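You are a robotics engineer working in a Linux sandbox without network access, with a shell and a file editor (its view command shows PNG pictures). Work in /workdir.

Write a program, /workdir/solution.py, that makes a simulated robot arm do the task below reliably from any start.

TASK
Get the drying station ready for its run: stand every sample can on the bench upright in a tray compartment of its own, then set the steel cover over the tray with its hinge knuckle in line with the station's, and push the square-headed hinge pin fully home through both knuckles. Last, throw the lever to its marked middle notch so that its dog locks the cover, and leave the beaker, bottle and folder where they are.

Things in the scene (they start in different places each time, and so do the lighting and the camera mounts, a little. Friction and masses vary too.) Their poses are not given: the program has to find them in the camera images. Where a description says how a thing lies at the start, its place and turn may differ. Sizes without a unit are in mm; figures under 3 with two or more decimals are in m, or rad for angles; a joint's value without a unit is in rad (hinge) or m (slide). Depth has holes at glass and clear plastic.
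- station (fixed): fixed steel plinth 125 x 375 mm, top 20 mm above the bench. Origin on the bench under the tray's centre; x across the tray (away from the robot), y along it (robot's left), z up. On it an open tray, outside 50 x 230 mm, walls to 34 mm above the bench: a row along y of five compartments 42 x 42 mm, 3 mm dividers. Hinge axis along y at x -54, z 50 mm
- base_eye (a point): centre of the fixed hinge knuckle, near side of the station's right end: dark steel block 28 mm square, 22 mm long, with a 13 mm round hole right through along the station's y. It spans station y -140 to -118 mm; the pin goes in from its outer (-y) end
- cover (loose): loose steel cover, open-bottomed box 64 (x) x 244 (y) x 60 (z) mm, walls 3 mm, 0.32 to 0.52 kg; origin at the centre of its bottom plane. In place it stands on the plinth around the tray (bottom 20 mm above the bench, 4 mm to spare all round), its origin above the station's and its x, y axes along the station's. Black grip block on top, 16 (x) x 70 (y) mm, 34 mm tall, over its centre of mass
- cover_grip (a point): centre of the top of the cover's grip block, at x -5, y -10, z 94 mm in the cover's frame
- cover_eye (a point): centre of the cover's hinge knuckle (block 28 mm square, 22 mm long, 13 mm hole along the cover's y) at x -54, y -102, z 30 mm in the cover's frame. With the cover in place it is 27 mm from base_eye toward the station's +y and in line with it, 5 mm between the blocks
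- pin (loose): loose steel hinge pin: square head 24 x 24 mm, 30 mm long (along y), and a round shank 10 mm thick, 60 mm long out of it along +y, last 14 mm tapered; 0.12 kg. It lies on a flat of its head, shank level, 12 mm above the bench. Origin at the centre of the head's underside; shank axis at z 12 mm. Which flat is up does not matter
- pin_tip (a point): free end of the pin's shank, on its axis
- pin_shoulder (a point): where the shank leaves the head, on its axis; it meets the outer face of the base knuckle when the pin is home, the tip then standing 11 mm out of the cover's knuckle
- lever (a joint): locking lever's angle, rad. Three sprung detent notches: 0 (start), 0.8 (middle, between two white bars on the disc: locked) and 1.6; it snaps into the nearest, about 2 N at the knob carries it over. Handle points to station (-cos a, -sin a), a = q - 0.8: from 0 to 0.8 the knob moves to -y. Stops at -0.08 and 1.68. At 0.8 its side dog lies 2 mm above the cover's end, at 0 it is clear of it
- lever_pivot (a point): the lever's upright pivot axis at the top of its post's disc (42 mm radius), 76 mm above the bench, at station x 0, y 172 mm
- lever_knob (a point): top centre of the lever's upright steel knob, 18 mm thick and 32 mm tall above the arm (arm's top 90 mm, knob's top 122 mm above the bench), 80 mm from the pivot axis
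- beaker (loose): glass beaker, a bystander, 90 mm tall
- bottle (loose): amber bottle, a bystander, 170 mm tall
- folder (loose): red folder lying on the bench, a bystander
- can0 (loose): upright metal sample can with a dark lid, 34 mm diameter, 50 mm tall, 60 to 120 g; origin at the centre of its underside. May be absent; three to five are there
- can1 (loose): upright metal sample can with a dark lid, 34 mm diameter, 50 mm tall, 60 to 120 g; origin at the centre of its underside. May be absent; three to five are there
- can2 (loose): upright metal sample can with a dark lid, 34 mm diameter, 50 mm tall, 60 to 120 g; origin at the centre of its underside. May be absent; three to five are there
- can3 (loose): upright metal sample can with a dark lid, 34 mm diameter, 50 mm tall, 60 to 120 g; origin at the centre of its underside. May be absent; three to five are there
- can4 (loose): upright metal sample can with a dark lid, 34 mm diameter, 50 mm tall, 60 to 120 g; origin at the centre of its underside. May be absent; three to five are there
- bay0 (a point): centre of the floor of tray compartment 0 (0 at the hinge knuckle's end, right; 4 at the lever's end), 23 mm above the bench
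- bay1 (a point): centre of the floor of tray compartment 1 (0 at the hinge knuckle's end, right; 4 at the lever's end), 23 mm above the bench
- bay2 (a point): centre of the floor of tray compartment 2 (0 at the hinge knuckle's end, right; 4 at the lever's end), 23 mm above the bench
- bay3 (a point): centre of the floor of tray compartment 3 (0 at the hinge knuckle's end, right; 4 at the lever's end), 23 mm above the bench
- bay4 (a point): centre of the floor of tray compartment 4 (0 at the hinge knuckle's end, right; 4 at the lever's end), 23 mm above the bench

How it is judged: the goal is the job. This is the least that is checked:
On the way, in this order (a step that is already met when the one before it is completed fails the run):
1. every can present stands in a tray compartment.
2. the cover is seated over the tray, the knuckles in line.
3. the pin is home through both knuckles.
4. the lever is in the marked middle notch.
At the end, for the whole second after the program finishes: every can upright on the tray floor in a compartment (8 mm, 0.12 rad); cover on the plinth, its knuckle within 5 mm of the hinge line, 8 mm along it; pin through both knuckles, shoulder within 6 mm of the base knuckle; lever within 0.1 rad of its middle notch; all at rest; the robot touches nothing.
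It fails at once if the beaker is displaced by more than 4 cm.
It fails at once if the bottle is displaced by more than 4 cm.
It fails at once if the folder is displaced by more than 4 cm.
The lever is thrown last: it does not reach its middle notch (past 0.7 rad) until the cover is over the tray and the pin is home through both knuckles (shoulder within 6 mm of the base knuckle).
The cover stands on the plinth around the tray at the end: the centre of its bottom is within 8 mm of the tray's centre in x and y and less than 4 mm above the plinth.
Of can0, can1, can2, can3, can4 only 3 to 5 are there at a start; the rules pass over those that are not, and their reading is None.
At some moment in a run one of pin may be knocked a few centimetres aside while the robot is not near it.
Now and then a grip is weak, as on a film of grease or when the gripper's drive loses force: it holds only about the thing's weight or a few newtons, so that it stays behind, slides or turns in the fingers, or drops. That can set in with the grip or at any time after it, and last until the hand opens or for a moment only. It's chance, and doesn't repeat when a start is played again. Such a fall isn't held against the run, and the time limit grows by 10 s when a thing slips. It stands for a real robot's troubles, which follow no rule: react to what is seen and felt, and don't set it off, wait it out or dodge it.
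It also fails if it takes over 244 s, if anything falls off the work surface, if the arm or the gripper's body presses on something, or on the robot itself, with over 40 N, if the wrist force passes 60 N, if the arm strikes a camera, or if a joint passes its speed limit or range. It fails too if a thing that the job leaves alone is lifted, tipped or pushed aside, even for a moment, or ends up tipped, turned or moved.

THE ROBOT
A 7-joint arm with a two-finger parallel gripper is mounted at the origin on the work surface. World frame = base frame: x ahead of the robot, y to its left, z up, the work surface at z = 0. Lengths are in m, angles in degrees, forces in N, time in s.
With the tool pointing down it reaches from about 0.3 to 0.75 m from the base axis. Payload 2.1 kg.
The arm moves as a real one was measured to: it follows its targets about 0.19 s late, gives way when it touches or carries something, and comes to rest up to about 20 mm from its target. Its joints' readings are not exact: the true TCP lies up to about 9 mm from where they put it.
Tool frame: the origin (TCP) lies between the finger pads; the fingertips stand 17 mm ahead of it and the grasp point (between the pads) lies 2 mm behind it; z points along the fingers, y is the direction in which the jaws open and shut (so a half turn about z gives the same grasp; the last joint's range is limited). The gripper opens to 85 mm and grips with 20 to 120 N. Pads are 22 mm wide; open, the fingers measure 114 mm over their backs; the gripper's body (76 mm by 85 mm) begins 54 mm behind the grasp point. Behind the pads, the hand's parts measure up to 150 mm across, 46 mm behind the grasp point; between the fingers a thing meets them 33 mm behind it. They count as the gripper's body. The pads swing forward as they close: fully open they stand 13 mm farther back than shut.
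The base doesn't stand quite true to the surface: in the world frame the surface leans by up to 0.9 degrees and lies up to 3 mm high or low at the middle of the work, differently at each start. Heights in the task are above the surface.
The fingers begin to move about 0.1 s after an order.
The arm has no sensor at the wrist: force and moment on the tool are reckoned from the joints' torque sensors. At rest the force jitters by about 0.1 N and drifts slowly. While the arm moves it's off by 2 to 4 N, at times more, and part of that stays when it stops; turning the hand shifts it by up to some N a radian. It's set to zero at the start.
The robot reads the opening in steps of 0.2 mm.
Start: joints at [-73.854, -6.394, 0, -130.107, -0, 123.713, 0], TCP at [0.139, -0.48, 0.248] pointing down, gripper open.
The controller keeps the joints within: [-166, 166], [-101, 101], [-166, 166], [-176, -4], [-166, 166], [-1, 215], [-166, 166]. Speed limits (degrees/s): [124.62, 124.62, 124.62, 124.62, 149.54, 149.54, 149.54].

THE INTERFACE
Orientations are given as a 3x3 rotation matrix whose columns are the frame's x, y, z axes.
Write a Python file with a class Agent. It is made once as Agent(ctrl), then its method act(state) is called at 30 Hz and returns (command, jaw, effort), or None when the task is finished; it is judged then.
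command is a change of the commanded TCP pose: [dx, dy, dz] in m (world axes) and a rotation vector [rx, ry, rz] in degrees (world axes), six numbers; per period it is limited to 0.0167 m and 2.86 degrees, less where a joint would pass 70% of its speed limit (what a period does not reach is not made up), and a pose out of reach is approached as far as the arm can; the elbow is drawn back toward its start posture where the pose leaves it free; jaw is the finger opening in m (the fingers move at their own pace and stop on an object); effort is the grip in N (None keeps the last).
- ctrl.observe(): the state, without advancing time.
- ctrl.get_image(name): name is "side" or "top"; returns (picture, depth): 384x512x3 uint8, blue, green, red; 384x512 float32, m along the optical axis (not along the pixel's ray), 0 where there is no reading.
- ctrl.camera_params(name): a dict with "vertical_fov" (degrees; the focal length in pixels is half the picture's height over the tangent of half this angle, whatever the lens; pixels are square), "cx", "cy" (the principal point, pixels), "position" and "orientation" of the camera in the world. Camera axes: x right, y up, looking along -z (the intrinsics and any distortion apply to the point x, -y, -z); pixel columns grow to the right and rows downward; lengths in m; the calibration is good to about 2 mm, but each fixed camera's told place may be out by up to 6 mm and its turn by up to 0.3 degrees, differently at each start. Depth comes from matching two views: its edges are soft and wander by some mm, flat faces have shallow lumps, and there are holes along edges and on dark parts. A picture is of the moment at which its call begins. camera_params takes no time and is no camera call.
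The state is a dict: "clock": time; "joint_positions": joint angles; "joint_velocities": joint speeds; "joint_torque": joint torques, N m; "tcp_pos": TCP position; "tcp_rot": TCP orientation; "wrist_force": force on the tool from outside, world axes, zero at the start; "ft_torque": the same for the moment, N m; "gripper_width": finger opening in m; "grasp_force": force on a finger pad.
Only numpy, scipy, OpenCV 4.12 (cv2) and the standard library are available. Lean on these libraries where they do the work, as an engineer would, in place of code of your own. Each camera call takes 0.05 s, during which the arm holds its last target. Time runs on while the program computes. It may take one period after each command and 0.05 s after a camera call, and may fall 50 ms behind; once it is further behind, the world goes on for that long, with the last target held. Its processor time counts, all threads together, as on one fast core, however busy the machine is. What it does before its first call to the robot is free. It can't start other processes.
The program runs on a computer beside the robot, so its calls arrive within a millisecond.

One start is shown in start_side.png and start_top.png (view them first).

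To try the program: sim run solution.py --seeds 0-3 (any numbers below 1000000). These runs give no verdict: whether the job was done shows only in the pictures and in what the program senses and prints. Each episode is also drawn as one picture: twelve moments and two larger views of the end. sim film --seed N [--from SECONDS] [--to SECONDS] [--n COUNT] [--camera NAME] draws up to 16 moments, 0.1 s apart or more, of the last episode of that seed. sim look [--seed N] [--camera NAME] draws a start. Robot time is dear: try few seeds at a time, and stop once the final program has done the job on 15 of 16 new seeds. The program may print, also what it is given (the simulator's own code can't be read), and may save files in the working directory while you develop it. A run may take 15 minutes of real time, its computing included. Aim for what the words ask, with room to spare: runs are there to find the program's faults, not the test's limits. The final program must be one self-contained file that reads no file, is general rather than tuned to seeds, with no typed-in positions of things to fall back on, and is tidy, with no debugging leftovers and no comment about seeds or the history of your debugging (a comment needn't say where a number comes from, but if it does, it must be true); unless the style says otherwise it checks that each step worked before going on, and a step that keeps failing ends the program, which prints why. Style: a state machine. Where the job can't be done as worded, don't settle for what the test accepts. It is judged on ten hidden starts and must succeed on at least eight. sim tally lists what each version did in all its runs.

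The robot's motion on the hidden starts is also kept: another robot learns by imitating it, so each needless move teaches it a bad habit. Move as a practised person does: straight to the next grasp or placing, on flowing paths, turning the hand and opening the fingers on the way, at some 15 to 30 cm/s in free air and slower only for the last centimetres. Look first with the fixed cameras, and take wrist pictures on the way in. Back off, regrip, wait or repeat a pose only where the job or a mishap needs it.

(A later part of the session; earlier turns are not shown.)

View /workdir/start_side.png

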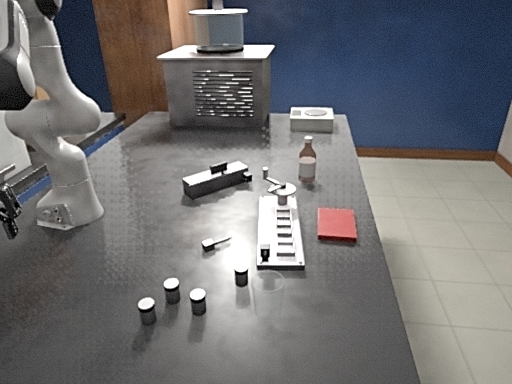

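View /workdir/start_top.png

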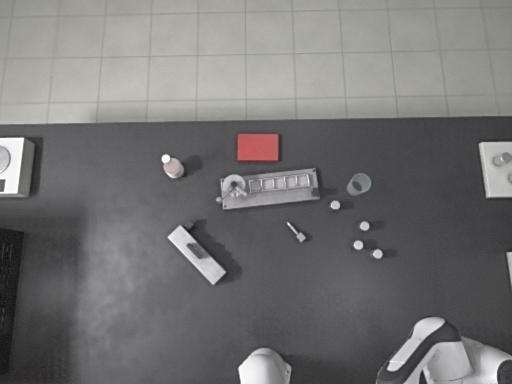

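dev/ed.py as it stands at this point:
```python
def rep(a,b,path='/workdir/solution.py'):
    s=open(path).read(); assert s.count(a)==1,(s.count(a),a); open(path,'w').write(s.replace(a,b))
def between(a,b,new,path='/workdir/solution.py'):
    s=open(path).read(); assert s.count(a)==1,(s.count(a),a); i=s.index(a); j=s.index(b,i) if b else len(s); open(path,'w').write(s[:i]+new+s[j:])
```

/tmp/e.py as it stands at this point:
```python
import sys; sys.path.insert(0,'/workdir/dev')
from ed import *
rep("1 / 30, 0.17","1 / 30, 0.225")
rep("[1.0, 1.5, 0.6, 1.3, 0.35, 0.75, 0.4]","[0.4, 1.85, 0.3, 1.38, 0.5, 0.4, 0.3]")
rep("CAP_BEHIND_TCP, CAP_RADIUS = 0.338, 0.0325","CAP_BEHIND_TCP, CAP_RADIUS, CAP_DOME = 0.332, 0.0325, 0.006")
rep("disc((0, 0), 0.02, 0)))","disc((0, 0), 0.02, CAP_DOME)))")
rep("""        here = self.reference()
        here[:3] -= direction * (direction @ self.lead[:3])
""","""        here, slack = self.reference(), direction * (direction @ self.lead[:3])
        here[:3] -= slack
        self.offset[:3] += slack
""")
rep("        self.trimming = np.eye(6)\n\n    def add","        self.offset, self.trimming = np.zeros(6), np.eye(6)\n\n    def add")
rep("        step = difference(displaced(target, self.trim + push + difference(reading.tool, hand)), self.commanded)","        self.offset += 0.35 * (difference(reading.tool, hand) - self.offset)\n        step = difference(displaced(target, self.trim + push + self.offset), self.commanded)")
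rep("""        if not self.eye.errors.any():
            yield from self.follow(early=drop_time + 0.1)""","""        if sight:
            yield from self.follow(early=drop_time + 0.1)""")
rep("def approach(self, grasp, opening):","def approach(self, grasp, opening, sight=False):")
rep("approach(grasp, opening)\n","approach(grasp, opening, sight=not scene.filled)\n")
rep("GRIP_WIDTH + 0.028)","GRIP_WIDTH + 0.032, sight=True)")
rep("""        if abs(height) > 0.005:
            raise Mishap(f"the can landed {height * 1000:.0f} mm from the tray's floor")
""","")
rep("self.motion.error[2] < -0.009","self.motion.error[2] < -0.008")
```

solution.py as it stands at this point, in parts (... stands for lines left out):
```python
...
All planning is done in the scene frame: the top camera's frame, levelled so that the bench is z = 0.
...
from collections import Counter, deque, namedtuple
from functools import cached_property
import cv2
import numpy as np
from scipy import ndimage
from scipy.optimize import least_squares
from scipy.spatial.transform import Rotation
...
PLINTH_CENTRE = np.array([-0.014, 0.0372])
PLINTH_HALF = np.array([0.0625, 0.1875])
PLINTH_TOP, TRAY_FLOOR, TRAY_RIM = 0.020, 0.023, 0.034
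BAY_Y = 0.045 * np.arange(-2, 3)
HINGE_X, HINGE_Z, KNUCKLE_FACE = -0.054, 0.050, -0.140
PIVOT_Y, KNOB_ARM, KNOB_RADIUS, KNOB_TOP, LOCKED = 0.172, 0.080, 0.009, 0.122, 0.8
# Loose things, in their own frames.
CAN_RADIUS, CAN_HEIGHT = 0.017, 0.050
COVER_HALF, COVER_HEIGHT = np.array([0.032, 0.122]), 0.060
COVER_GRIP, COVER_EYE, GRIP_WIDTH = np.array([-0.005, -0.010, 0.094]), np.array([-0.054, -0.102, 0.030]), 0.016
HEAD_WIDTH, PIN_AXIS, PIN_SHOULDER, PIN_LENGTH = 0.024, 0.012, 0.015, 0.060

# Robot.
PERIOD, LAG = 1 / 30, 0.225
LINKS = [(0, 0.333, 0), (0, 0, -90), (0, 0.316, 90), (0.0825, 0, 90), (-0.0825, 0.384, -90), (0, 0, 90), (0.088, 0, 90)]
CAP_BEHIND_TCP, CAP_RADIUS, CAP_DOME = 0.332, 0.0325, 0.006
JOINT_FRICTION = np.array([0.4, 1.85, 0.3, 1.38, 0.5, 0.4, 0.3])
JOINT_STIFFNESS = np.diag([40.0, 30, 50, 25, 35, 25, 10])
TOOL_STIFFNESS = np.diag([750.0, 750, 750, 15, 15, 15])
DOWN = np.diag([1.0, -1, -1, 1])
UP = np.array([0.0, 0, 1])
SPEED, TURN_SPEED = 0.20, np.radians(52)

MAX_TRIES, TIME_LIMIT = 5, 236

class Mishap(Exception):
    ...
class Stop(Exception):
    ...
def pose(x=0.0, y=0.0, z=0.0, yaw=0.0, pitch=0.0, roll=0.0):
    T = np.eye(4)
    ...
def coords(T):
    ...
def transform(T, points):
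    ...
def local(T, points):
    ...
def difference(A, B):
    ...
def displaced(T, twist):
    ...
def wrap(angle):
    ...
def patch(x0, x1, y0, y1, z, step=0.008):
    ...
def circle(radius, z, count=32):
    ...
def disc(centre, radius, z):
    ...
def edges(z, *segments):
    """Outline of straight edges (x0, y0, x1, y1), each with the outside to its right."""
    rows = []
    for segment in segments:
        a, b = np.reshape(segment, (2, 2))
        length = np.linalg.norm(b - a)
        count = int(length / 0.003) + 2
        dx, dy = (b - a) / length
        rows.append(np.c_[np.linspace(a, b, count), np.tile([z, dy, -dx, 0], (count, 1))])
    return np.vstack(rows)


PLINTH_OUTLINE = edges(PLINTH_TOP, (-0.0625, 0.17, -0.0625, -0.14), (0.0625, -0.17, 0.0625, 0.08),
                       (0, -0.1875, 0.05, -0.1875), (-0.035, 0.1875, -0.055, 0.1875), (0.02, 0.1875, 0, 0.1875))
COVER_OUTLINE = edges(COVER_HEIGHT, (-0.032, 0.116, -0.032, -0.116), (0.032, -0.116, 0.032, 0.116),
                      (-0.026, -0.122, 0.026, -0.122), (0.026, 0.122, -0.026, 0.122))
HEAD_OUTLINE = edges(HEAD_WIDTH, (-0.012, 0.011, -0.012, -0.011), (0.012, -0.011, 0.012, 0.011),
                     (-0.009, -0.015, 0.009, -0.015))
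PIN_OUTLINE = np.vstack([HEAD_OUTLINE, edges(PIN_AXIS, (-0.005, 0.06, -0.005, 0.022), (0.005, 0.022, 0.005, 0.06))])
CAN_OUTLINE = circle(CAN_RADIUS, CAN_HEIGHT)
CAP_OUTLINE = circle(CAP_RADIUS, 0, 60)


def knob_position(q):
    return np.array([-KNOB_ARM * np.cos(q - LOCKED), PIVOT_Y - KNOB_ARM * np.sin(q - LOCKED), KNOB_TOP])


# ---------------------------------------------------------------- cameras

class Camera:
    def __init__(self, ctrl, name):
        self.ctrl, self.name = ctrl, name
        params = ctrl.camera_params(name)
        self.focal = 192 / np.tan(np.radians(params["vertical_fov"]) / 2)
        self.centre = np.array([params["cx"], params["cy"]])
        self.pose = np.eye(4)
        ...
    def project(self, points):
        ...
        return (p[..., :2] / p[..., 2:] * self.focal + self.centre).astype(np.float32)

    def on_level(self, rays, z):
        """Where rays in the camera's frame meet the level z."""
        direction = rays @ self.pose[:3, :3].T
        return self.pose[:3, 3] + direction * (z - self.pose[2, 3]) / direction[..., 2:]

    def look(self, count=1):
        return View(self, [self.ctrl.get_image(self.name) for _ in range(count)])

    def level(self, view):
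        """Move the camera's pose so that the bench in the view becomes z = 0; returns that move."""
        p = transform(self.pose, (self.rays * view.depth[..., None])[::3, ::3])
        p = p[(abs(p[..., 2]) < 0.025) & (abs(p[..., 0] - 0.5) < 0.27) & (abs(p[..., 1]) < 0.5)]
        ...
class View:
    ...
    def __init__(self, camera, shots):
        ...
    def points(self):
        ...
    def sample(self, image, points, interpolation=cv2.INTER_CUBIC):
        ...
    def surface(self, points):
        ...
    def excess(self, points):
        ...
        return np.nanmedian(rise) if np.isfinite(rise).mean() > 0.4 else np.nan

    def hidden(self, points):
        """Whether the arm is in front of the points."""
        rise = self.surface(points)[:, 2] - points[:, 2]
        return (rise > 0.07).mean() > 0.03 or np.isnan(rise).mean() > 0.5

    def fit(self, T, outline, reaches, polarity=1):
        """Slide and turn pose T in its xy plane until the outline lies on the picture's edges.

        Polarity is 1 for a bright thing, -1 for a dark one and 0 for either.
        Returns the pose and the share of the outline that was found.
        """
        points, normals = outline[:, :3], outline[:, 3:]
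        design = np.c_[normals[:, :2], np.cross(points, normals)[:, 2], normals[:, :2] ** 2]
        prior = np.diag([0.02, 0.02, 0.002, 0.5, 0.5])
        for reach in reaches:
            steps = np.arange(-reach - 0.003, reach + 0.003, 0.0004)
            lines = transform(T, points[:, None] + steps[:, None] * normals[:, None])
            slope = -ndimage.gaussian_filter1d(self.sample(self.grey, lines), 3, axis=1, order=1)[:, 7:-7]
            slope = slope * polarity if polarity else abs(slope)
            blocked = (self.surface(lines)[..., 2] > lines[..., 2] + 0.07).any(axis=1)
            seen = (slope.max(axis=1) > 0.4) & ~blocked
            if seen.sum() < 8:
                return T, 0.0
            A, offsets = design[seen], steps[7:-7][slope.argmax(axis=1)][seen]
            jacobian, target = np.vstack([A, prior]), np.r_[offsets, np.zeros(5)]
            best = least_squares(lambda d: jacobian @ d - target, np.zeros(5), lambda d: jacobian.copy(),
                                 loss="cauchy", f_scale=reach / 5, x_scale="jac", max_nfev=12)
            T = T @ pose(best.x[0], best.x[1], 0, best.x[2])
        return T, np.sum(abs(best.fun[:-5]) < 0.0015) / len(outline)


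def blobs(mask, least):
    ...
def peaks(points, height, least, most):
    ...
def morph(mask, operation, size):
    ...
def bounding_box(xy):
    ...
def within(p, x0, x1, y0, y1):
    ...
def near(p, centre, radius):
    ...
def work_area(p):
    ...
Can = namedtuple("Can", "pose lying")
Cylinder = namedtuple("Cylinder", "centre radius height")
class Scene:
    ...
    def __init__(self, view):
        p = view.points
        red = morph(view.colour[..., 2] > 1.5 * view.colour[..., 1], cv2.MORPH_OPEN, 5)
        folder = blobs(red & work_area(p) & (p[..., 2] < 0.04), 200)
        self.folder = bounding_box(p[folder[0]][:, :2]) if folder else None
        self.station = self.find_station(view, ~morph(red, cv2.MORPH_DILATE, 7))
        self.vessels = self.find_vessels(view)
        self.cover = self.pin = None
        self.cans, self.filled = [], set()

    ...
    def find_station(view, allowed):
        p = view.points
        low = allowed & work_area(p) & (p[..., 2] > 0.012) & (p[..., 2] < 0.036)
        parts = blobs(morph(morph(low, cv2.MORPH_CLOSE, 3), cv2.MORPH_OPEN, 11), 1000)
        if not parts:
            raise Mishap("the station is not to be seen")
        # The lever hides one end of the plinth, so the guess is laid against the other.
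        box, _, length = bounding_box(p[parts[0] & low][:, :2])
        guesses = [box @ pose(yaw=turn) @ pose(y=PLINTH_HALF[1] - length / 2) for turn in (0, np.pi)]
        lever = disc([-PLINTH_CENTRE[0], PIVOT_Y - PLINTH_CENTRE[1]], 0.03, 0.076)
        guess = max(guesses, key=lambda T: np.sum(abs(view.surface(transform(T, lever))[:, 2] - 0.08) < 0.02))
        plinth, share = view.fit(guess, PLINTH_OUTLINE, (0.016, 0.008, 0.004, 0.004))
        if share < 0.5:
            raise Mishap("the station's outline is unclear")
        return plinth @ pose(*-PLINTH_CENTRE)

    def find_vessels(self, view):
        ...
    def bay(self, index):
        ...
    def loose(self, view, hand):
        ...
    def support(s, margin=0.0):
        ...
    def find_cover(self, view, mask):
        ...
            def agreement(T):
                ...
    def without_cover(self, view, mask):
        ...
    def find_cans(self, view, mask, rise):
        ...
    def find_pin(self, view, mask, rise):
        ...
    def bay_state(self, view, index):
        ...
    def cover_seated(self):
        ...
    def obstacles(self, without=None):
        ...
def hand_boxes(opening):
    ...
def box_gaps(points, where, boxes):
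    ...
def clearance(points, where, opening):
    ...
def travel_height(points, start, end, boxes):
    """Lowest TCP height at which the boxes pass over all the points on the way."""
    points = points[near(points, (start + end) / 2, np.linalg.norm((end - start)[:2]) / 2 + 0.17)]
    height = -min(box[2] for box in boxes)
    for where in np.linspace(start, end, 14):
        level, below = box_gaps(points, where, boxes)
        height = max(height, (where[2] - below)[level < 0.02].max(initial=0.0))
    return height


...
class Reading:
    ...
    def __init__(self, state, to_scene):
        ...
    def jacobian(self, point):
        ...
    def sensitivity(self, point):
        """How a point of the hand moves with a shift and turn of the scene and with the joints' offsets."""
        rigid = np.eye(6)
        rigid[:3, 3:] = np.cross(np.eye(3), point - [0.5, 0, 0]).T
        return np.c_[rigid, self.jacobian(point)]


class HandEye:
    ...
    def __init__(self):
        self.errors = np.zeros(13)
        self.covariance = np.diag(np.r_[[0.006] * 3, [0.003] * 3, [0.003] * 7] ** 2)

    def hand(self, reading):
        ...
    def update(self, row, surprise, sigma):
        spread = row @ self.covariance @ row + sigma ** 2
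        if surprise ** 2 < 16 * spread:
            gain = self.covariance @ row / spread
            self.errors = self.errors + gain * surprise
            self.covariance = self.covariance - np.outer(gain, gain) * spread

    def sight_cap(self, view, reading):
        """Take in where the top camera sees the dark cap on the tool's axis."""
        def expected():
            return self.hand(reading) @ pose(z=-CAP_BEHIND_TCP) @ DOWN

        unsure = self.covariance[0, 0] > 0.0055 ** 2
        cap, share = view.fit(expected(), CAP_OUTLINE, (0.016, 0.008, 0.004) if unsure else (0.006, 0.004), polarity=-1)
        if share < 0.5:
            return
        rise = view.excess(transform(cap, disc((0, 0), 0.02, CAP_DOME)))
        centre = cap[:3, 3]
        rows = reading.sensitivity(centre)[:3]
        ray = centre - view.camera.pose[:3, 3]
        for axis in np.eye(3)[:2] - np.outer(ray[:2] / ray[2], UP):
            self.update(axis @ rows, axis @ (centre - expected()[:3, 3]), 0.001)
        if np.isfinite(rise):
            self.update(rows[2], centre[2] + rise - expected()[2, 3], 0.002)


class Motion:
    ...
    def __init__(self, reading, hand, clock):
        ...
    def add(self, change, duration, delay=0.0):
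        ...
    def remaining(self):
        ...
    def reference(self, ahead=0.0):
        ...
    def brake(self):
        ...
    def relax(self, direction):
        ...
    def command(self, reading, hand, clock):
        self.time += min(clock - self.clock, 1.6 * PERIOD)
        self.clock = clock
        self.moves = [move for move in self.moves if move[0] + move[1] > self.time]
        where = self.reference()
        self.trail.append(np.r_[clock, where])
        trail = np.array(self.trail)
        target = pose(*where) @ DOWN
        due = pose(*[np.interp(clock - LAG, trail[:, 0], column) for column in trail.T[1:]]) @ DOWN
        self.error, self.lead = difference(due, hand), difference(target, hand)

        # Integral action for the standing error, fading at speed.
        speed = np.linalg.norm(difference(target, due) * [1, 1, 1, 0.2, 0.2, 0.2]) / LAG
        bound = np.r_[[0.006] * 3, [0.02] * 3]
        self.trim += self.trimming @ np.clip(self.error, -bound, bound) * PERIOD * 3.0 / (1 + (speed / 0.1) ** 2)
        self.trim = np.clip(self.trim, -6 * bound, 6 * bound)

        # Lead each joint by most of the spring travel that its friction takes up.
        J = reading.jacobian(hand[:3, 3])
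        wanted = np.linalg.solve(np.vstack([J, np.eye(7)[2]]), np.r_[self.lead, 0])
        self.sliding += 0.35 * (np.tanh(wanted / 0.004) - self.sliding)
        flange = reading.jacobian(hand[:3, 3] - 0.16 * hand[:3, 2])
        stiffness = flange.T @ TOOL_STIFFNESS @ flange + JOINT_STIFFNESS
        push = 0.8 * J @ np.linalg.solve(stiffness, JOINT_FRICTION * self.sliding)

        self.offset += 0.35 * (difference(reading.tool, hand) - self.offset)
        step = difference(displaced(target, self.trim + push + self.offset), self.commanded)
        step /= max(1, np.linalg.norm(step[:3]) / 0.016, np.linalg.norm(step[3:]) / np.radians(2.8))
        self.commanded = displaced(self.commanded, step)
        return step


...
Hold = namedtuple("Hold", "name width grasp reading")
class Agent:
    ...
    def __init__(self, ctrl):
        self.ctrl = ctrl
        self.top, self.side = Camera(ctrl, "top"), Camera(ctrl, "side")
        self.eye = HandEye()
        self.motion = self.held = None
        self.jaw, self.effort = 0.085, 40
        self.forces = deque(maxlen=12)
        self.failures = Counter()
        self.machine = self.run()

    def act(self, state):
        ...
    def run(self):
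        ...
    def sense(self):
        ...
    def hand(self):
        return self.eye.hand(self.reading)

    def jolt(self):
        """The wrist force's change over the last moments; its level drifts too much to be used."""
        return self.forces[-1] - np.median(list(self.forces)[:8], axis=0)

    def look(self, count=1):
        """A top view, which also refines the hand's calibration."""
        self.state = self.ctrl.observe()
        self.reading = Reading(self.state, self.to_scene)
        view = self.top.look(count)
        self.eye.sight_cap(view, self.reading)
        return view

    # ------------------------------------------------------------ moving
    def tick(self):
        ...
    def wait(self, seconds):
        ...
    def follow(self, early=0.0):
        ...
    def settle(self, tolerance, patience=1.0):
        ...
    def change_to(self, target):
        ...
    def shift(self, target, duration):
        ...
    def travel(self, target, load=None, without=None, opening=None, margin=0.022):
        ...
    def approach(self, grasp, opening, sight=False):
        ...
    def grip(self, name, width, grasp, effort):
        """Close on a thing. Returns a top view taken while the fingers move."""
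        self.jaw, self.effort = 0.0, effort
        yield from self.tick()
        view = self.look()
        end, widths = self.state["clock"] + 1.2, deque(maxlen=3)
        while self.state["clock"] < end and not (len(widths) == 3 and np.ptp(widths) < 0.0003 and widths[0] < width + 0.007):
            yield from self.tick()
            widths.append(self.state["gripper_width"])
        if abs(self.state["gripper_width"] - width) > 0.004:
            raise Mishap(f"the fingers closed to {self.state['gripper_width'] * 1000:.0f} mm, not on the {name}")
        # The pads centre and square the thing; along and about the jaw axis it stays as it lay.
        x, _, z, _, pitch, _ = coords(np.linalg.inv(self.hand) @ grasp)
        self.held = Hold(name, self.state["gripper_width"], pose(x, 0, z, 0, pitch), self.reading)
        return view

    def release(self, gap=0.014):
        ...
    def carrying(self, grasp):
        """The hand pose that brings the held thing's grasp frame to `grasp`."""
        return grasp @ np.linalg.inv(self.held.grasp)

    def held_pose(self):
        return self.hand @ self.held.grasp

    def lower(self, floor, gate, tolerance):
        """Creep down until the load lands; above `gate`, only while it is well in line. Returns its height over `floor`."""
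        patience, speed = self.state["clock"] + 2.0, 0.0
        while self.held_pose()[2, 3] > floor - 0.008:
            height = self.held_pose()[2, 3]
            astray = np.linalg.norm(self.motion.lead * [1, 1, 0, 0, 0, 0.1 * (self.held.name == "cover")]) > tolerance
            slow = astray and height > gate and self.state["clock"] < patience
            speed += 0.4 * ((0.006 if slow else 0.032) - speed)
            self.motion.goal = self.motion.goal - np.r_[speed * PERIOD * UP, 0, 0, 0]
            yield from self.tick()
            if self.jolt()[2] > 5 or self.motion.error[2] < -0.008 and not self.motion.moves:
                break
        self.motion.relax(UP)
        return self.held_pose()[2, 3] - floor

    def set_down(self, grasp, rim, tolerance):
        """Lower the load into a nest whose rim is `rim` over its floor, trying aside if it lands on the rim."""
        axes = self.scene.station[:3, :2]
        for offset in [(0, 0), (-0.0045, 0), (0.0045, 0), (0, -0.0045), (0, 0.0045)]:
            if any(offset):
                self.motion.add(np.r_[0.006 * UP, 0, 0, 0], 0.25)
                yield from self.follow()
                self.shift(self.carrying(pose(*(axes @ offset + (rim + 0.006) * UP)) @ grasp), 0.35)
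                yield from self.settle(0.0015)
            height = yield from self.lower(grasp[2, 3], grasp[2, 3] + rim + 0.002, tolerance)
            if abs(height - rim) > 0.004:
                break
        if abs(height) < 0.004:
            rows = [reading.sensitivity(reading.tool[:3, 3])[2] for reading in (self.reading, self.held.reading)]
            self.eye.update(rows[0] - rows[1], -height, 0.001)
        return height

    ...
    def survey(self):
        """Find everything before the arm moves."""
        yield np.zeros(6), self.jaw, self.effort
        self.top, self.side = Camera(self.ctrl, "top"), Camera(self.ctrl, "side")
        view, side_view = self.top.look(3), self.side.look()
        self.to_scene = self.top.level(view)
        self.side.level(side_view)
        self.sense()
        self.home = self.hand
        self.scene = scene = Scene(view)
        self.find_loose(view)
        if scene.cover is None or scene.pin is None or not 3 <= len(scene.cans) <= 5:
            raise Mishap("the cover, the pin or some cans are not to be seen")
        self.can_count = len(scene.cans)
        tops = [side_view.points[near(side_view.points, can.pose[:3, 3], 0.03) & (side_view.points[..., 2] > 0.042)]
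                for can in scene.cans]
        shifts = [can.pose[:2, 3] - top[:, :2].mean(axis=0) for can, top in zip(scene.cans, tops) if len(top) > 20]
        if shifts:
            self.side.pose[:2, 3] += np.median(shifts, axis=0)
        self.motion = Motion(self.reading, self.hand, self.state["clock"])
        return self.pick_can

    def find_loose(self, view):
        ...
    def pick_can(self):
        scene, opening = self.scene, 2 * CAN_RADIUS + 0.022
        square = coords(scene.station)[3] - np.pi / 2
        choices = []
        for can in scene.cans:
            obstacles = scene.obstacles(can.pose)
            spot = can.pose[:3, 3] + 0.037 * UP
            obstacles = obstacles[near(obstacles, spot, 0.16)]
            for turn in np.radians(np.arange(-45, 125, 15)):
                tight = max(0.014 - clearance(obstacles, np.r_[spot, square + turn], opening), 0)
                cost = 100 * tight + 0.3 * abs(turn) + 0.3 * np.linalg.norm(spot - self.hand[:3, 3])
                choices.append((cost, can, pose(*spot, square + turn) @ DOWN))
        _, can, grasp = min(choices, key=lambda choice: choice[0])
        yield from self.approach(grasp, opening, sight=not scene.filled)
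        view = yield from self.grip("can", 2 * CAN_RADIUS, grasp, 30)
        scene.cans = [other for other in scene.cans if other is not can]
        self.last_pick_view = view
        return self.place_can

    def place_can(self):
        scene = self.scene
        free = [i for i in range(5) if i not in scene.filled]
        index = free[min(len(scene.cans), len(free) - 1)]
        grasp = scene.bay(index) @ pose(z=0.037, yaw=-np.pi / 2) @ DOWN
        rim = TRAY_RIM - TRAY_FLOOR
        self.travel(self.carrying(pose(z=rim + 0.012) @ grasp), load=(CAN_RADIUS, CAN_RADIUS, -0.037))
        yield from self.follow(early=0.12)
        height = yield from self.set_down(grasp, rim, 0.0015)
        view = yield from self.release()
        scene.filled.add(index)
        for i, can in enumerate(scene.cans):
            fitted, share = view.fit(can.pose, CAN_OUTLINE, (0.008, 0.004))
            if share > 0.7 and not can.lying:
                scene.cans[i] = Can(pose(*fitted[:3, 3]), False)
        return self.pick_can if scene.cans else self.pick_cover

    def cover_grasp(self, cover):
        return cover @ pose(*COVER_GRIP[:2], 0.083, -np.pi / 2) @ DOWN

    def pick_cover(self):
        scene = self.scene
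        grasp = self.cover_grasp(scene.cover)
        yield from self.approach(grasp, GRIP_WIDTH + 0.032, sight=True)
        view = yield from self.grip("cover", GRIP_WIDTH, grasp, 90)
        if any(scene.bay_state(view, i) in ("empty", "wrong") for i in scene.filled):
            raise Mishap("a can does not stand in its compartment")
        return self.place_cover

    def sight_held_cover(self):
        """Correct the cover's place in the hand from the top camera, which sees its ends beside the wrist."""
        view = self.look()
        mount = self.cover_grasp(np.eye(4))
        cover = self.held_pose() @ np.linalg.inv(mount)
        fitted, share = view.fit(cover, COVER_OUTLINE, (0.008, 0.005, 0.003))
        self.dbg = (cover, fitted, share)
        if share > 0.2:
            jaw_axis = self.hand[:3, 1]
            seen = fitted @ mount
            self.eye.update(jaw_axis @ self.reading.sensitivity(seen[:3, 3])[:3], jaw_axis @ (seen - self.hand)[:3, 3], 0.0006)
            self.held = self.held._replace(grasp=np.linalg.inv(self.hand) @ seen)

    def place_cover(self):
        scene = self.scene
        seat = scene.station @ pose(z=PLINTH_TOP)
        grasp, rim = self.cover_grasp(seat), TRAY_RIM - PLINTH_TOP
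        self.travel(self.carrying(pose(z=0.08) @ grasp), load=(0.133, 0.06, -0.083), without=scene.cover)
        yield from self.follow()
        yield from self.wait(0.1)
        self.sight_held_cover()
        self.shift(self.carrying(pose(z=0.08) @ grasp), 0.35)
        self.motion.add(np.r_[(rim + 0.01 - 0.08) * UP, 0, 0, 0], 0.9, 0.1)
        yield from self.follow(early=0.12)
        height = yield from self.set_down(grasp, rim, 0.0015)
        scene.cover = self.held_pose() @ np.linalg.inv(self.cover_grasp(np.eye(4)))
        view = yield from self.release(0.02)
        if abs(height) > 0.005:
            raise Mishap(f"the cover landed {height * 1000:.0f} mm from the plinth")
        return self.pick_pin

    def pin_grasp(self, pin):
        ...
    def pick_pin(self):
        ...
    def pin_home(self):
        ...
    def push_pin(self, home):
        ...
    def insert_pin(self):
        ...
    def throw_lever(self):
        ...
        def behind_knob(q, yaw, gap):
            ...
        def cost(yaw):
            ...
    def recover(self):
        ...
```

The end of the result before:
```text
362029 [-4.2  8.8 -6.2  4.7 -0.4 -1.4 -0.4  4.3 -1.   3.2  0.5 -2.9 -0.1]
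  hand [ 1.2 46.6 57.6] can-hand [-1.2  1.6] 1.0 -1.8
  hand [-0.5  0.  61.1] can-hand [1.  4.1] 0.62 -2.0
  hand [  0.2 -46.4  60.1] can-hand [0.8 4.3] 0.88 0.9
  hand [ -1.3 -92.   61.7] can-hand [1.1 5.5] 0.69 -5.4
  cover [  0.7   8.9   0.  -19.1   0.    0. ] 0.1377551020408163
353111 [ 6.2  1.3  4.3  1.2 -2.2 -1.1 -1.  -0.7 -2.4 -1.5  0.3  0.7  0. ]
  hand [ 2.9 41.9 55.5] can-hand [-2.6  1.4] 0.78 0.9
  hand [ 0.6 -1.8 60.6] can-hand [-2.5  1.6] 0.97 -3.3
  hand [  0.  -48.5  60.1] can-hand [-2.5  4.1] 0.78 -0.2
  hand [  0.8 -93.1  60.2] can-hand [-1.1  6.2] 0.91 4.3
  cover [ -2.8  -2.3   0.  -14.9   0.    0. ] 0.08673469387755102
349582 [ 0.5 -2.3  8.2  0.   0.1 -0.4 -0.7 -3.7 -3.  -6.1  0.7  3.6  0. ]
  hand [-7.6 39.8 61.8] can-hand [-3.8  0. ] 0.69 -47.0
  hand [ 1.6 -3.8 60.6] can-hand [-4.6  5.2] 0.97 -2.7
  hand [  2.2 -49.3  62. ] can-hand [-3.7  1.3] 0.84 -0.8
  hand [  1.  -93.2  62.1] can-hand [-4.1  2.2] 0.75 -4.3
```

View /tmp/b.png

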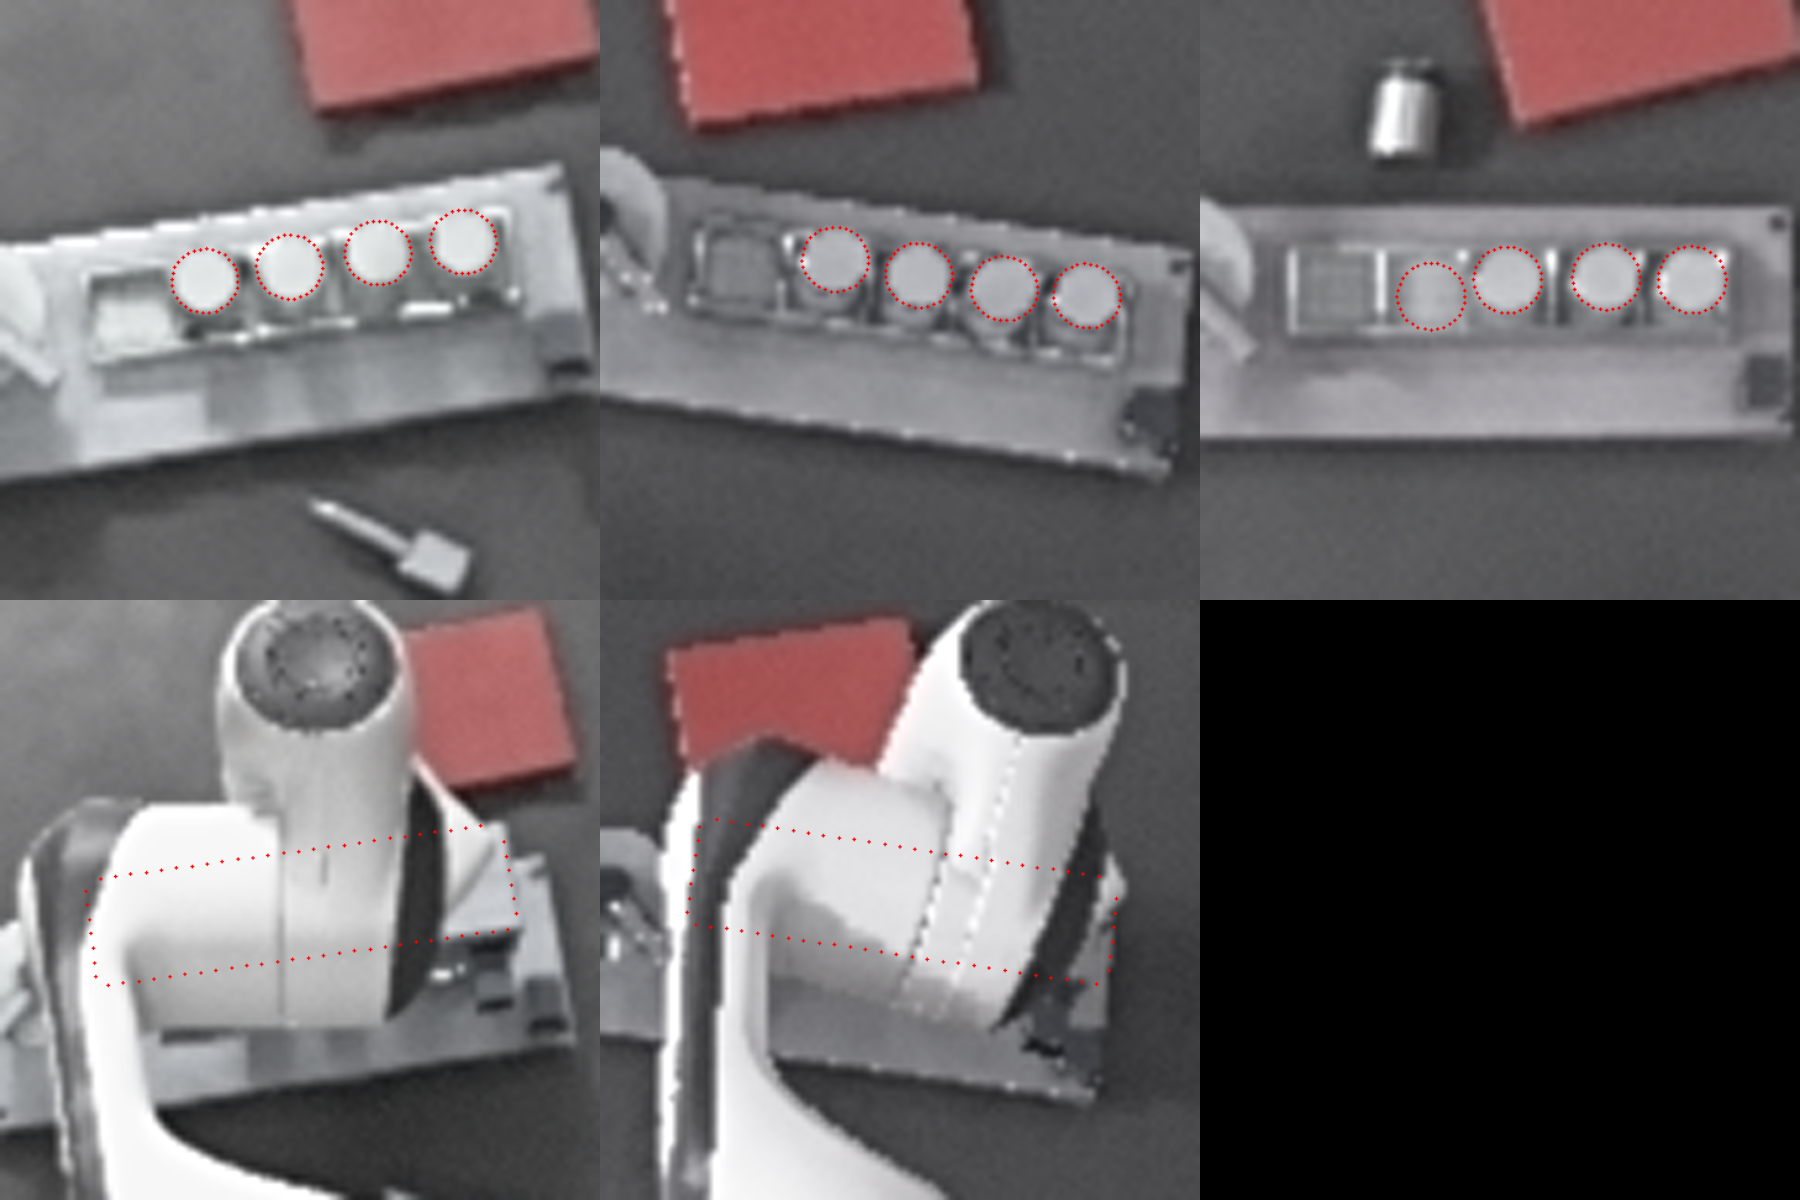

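```bash
cd /workdir; cat > /tmp/e.py <<'E'
import sys; sys.path.insert(0,'/workdir/dev')
from ed import *
rep("1 / 30, 0.225","1 / 30, 0.21")
rep("TOOL_STIFFNESS = np","JOINT_DAMPING = np.array([2.7, 4.0, 3.3, 3.3, 2.0, 1.3, 0.7])\nTOOL_STIFFNESS = np")
between("        target = pose(*where) @ DOWN","        # Integral",'''        halfway, past = (np.array([np.interp(clock - age, trail[:, 0], column) for column in trail.T[1:]])
                         for age in (LAG / 2, LAG))
        target, due = pose(*where) @ DOWN, pose(*past) @ DOWN
        velocity = difference(target, due) / LAG
        acceleration = (where - 2 * halfway + past)[:3] / (LAG / 2) ** 2
        self.error, self.lead = difference(due, hand), difference(target, hand)

''')
rep("np.linalg.norm(difference(target, due) * [1, 1, 1, 0.2, 0.2, 0.2]) / LAG","np.linalg.norm(velocity * [1, 1, 1, 0.2, 0.2, 0.2])")
between("        # Lead each joint","        self.offset += ",'''        # Lead the arm by the spring travel that friction, damping and inertia take up.
        J = reading.jacobian(hand[:3, 3])
        inverse = np.linalg.pinv(J)
        self.sliding += 0.35 * (np.tanh(inverse @ self.lead / 0.005) - self.sliding)
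        flange = reading.jacobian(hand[:3, 3] - 0.16 * hand[:3, 2])
        stiffness = flange.T @ TOOL_STIFFNESS @ flange + JOINT_STIFFNESS
        torque = 0.85 * JOINT_FRICTION * self.sliding + JOINT_DAMPING * (inverse @ velocity)
        push = J @ np.linalg.solve(stiffness, torque) + np.r_[0.005 * acceleration, 0, 0, 0]

''')
# scale state
rep('''with a shift and turn of the scene and with the joints' offsets."""
        rigid = np.eye(6)
        rigid[:3, 3:] = np.cross(np.eye(3), point - [0.5, 0, 0]).T
        return np.c_[rigid, self.jacobian(point)]''','''with the scene's shift, turn and scale and with the joints' offsets."""
        arm, rigid = point - [0.5, 0, 0], np.eye(6)
        rigid[:3, 3:] = np.cross(np.eye(3), arm).T
        return np.c_[rigid, np.r_[arm, 0, 0, 0], self.jacobian(point)]''')
rep("np.zeros(13)","np.zeros(14)")
rep("[0.003] * 3, [0.003] * 7]","[0.003] * 3, 0.004, [0.004] * 7]")
rep("        Returns the pose and the share of the outline that was found.\n","        Returns the pose, the share of the outline that was found and how much too long the thing seems.\n")
rep("return T, 0.0","return Fit(T, 0.0, 0.0)")
rep("return T, np.sum(abs(best.fun[:-5]) < 0.0015) / len(outline)","return Fit(T, np.sum(abs(best.fun[:-5]) < 0.0015) / len(outline), 2 * best.x[4])")
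rep("class Camera:",'Fit = namedtuple("Fit", "pose share excess_length")\n\n\nclass Camera:')
between("            steps = np.arange(-reach","            if seen.sum() < 8",'''            offsets, seen = self.find_edges(T, outline, reach, polarity)
''')
rep("A, offsets = design[seen], steps[7:-7][slope.argmax(axis=1)][seen]\n            jacobian, target = np.vstack([A, prior]), np.r_[offsets, np.zeros(5)]","jacobian, target = np.vstack([design[seen], prior]), np.r_[offsets[seen], np.zeros(5)]")
rep("    def fit(self",'''    def find_edges(self, T, outline, reach, polarity=1):
        """How far outside each point of the outline the strongest edge lies, and whether one is seen at all."""
        steps = np.arange(-reach - 0.003, reach + 0.003, 0.0004)
        lines = transform(T, outline[:, None, :3] + steps[:, None] * outline[:, None, 3:])
        slope = -ndimage.gaussian_filter1d(self.sample(self.grey, lines), 3, axis=1, order=1)[:, 7:-7]
        slope = slope * polarity if polarity else abs(slope)
        blocked = (self.surface(lines)[..., 2] > lines[..., 2] + 0.07).any(axis=1)
        return steps[7:-7][slope.argmax(axis=1)], (slope.max(axis=1) > 0.4) & ~blocked

    def fit(self''')
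s=open('/workdir/solution.py').read()
import re
s=re.sub(r"(\w+), share = (view\.fit|max\(fits)",r"\1, share, _ = \2",s)
open('/workdir/solution.py','w').write(s)
rep("plinth, share, _ =","plinth, share, excess_length =")
rep("return plinth @ pose(*-PLINTH_CENTRE)","return plinth @ pose(*-PLINTH_CENTRE), excess_length / (2 * PLINTH_HALF[1])")
rep("self.station = self.find_station","self.station, self.scale_error = self.find_station")
rep("        self.can_count = len(scene.cans)\n","        self.can_count = len(scene.cans)\n        self.eye.update(np.eye(14)[6], scene.scale_error + 0.001, 0.0015)\n")
rep("""        if surprise ** 2 < 16 * spread:
            gain = self.covariance @ row / spread
            self.errors = self.errors + gain * surprise
            self.covariance = self.covariance - np.outer(gain, gain) * spread
""","""        if surprise ** 2 < 12 * spread:
            gain = self.covariance @ row / spread
            self.errors = self.errors + gain * surprise
            self.covariance = self.covariance - np.outer(gain, gain) * spread

    def in_hand(self, hold):
        \"\"\"A held thing's grasp frame in the hand. The pads centre and square it; otherwise it stays as it lay.\"\"\"
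        x, _, z, _, pitch, _ = coords(np.linalg.inv(self.hand(hold.reading)) @ hold.grasp)
        return pose(x, 0, z, 0, pitch)

    def sight_held(self, hold, reading, point, axis, surprise, sigma):
        \"\"\"Take in that a point of the held thing lay farther along an axis than was reckoned.\"\"\"
        carried = reading.tool[:3, :3] @ np.diag([1, 0, 1]) @ hold.reading.tool[:3, :3].T
        rows = reading.sensitivity(point)[:3] - carried @ hold.reading.sensitivity(hold.grasp[:3, 3])[:3]
        self.update(axis @ rows, surprise, sigma)
""")
between("        # The pads centre and square","        return view\n\n    def release",'''        self.held = Hold(name, self.state["gripper_width"], grasp, self.reading)
''')
rep("np.linalg.inv(self.held.grasp)","np.linalg.inv(self.eye.in_hand(self.held))")
rep("return self.hand @ self.held.grasp","return self.hand @ self.eye.in_hand(self.held)")
between("            rows = [reading.sens","        return height\n",'''            self.eye.sight_held(self.held, self.reading, grasp[:3, 3], UP, -height, 0.001)
''')
rep("""        self.last_pick_view = view
""","""        self.check_tray(view)
""")
rep("2 * CAN_RADIUS, grasp, 30)","2 * CAN_RADIUS, grasp, 60)")
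rep("""        view = yield from self.release()
        scene.filled""","""        self.placed.append((index, self.held, self.reading))
        view = yield from self.release()
        scene.filled""")
rep("        self.failures = Counter()\n","        self.failures, self.placed = Counter(), []\n")
rep("""        if any(scene.bay_state(view, i) in ("empty", "wrong") for i in scene.filled):
            raise Mishap("a can does not stand in its compartment")
""","""        self.check_tray(view)
""")
rep("    def cover_grasp(",'''    def check_tray(self, view):
        """Make sure of the cans in the tray. Where those just put there came to stand calibrates the hand."""
        states = {index: self.scene.bay_state(view, index) for index in self.scene.filled}
        if {"empty", "wrong"} & set(states.values()):
            raise Mishap("a can does not stand in its compartment")
        for index, hold, reading in self.placed:
            can, share, _ = view.fit(self.scene.bay(index), CAN_OUTLINE, (0.007, 0.004, 0.003))
            if states[index] == "can" and share > 0.55:
                for axis in self.scene.station[:3, :2].T:
                    reckoned = self.eye.hand(reading) @ self.eye.in_hand(hold) @ pose(z=0.037)
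                    self.eye.sight_held(hold, reading, can[:3, 3], axis, axis @ (can - reckoned)[:3, 3], 0.001)
        self.placed = [entry for entry in self.placed if states[entry[0]] == "hidden"]

    def cover_grasp(''')
between("    def sight_held_cover","    def place_cover",'''    def held_cover(self):
        return self.held_pose() @ np.linalg.inv(self.cover_grasp(np.eye(4)))

    def sight_held_cover(self):
        """Take in those edges of the carried cover that the arm does not hide."""
        view = self.look()
        rise = view.surface(transform(self.held_cover(), COVER_FACE)) - transform(self.held_cover(), COVER_FACE)
        rise = rise[abs(rise[:, 2]) < 0.035, 2]
        if len(rise) > 12 and np.median(rise) < -0.006:
            self.held = self.held._replace(grasp=pose(z=np.median(rise)) @ self.held.grasp)
        self.dbg = getattr(self, "dbg", []) + [[self.state["clock"], self.held_cover(), np.median(rise), []]]
        for side in COVER_SIDES:
            cover = self.held_cover()
            offsets, seen = view.find_edges(cover, side, 0.012)
            inner = transform(cover, side[:, :3] - 0.014 * side[:, 3:])
            offsets = offsets[seen & (abs((view.surface(inner) - inner)[:, 2]) < 0.012)]
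            if len(offsets) >= 6 and np.mean(abs(offsets - np.median(offsets)) < 0.0012) > 0.7:
                point, normal = transform(cover, side[:, :3].mean(axis=0)), cover[:3, :3] @ side[0, 3:]
                self.dbg[-1][3].append((side[:, :3].mean(0), len(offsets), np.median(offsets)))
                self.eye.sight_held(self.held, self.reading, point, view.camera.across(point, normal), np.median(offsets), 0.001)

''')
rep("    def look(self, count=1):\n        return View",'''    def across(self, point, axis):
        """The direction in space that a picture measures when it seems to measure along a level axis."""
        ray = point - self.pose[:3, 3]
        return axis - UP * (axis @ ray) / ray[2]

    def look(self, count=1):
        return View''')
rep("""        ray = centre - view.camera.pose[:3, 3]
        for axis in np.eye(3)[:2] - np.outer(ray[:2] / ray[2], UP):
""","""        for axis in (view.camera.across(centre, level) for level in np.eye(3)[:2]):
""")
between("COVER_OUTLINE =","HEAD_OUTLINE",'''COVER_SIDES = [edges(COVER_HEIGHT, segment) for segment in (
    (-0.032, 0.116, -0.032, 0.04), (-0.032, -0.04, -0.032, -0.116), (0.032, -0.116, 0.032, -0.04),
    (0.032, 0.04, 0.032, 0.116), (-0.026, -0.122, 0.026, -0.122), (0.026, 0.122, -0.026, 0.122))]
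COVER_OUTLINE = np.vstack(COVER_SIDES)
COVER_FACE = np.vstack([patch(-0.018, 0.018, y, y + 0.05, COVER_HEIGHT, 0.007) for y in (-0.11, 0.06)])
''')
between("        self.travel(self.carrying(pose(z=0.08)","        height = yield from self.set_down(grasp, rim, 0.0015)\n        scene.cover",'''        hover = pose(z=0.085) @ grasp
        drop_time = self.travel(self.carrying(hover), load=(0.133, 0.06, -0.083), without=scene.cover)
        crossing = self.motion.remaining() - drop_time
        for share in (0.8, 0.35, 0.15):
            yield from self.follow(early=drop_time + share * crossing)
            self.sight_held_cover()
            self.shift(self.carrying(hover), 0.5)
        yield from self.follow(early=0.1)
        self.sight_held_cover()
        self.shift(self.carrying(hover), 0.3)
        self.motion.add(np.r_[(rim + 0.01 - 0.085) * UP, 0, 0, 0], 1.0, 0.1)
        yield from self.follow(early=0.12)
''')
rep("scene.cover = self.held_pose() @ np.linalg.inv(self.cover_grasp(np.eye(4)))","scene.cover = self.held_cover()")
E
python3 /tmp/e.py; python3 - <<'E'
s=open('/workdir/dev/wrap.py').read()
s=s.replace("    def lower(","""    def look(s,*a):
        v=super().look(*a)
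        if SIDE and len(getattr(s.scene,'filled',[]))<2: s.state=s.ctrl.observe(); s.side.look()
        return v
    def lower(""").replace("_A=Agent;","SIDE=True; _A=Agent;")
open('/workdir/dev/wrap.py','w').write(s)
E
time sim run dev/wrap.py --seeds 3-6
```

```text
seed 3: ran (42.28 s, 0.13 s of it while the program computed)
  peaks (forces smoothed over 0.04 s; joint_speed as a share of its limit): {'wrist_N': 21.7, 'joint_speed': 0.5}
  printed:
    numpy/_core/fromnumeric.py:3860: RuntimeWarning: Mean of empty slice.
      return _methods._mean(a, axis=axis, dtype=dtype,
    numpy/_core/_methods.py:144: RuntimeWarning: invalid value encountered in scalar divide
      ret = ret.dtype.type(ret / rcount)
      t6.8 land 9.9 lat [-0.5  0. ]
      t8.4 land 10.2 lat [2.6 0.6]
      t10.5 land -0.2 lat [0.1 0.2]
      t16.6 land -0.9 lat [-0.3  0.1]
      t22.8 land -0.7 lat [-0.4 -0.2]
      t29.4 land -0.6 lat [-0.5  0.7]
      t39.0 land -1.2 lat [-0.2 -0.1]
    41.0 s, pick_pin: the hand came down on something
    Stopped: no recovery yet.
    log 349582
seed 4: ran (26.03 s, 0.12 s of it while the program computed)
  peaks (forces smoothed over 0.04 s; joint_speed as a share of its limit): {'wrist_N': 10.28, 'joint_speed': 0.6}
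  printed:
      t7.8 land -1.4 lat [-1.9 -0.2]
      t14.1 land -0.6 lat [0.2 0.3]
      t20.2 land -0.9 lat [-0.2 -0.1]
    24.7 s, pick_can: the fingers closed to 0 mm, not on the can
    Stopped: no recovery yet.
    log 358252
seed 5: ran (48.33 s, 0.1 s of it while the program computed)
  peaks (forces smoothed over 0.04 s; joint_speed as a share of its limit): {'wrist_N': 8.48, 'joint_speed': 0.46}
  printed:
    numpy/_core/fromnumeric.py:3860: RuntimeWarning: Mean of empty slice.
      return _methods._mean(a, axis=axis, dtype=dtype,
    numpy/_core/_methods.py:144: RuntimeWarning: invalid value encountered in scalar divide
      ret = ret.dtype.type(ret / rcount)
      t7.8 land -1.2 lat [-0.3 -0. ]
      t13.7 land -1.1 lat [-0.5 -0.4]
      t20.6 land -0.7 lat [-1.5  0. ]
      t27.4 land -0.8 lat [-0.9  0.4]
      t34.5 land -0.9 lat [-1.4  0.4]
      t44.2 land -0.2 lat [-0.1 -0.6]
    47.0 s, pick_pin: the fingers closed to 0 mm, not on the pin
    Stopped: no recovery yet.
    log 355578
seed 6: ran (52.58 s, 0.07 s of it while the program computed)
  peaks (forces smoothed over 0.04 s; joint_speed as a share of its limit): {'wrist_N': 8.12, 'joint_speed': 0.62}
  printed:
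    numpy/_core/fromnumeric.py:3860: RuntimeWarning: Mean of empty slice.
      return _methods._mean(a, axis=axis, dtype=dtype,
    numpy/_core/_methods.py:144: RuntimeWarning: invalid value encountered in scalar divide
      ret = ret.dtype.type(ret / rcount)
      t6.5 land 11.7 lat [ 0.  -0.5]
      t7.9 land 12.0 lat [1.3 0.2]
      t9.7 land 1.7 lat [3.  0.8]
      t16.2 land -0.1 lat [-0.2  0. ]
      t22.4 land -0.6 lat [-0.2 -0.6]
      t29.1 land -0.3 lat [-0.2 -0.1]
      t34.1 land -1.1 lat [0.2 1.2]
      t44.1 land 13.8 lat [-1.2 -0.4]
      t45.5 land 14.4 lat [2.6 0.9]
      t47.2 land 13.5 lat [ 0.8 -0.1]
      t48.8 land 14.3 lat [ 2.2 -0.3]
      t51.1 land 14.1 lat [-0.2  1.3]
    51.3 s, place_cover: the cover landed 14 mm from the plinth
    Stopped: no recovery yet.
    log 396746
seed 3 drawn, picture: /workdir/pics/film_26_3.png
seed 4 drawn, picture: /workdir/pics/film_26_4.png
seed 5 drawn, picture: /workdir/pics/film_26_5.png
seed 6 drawn, picture: /workdir/pics/film_26_6.png
4 run

real	2m17.459s
user	0m0.066s
sys	0m0.016s
```

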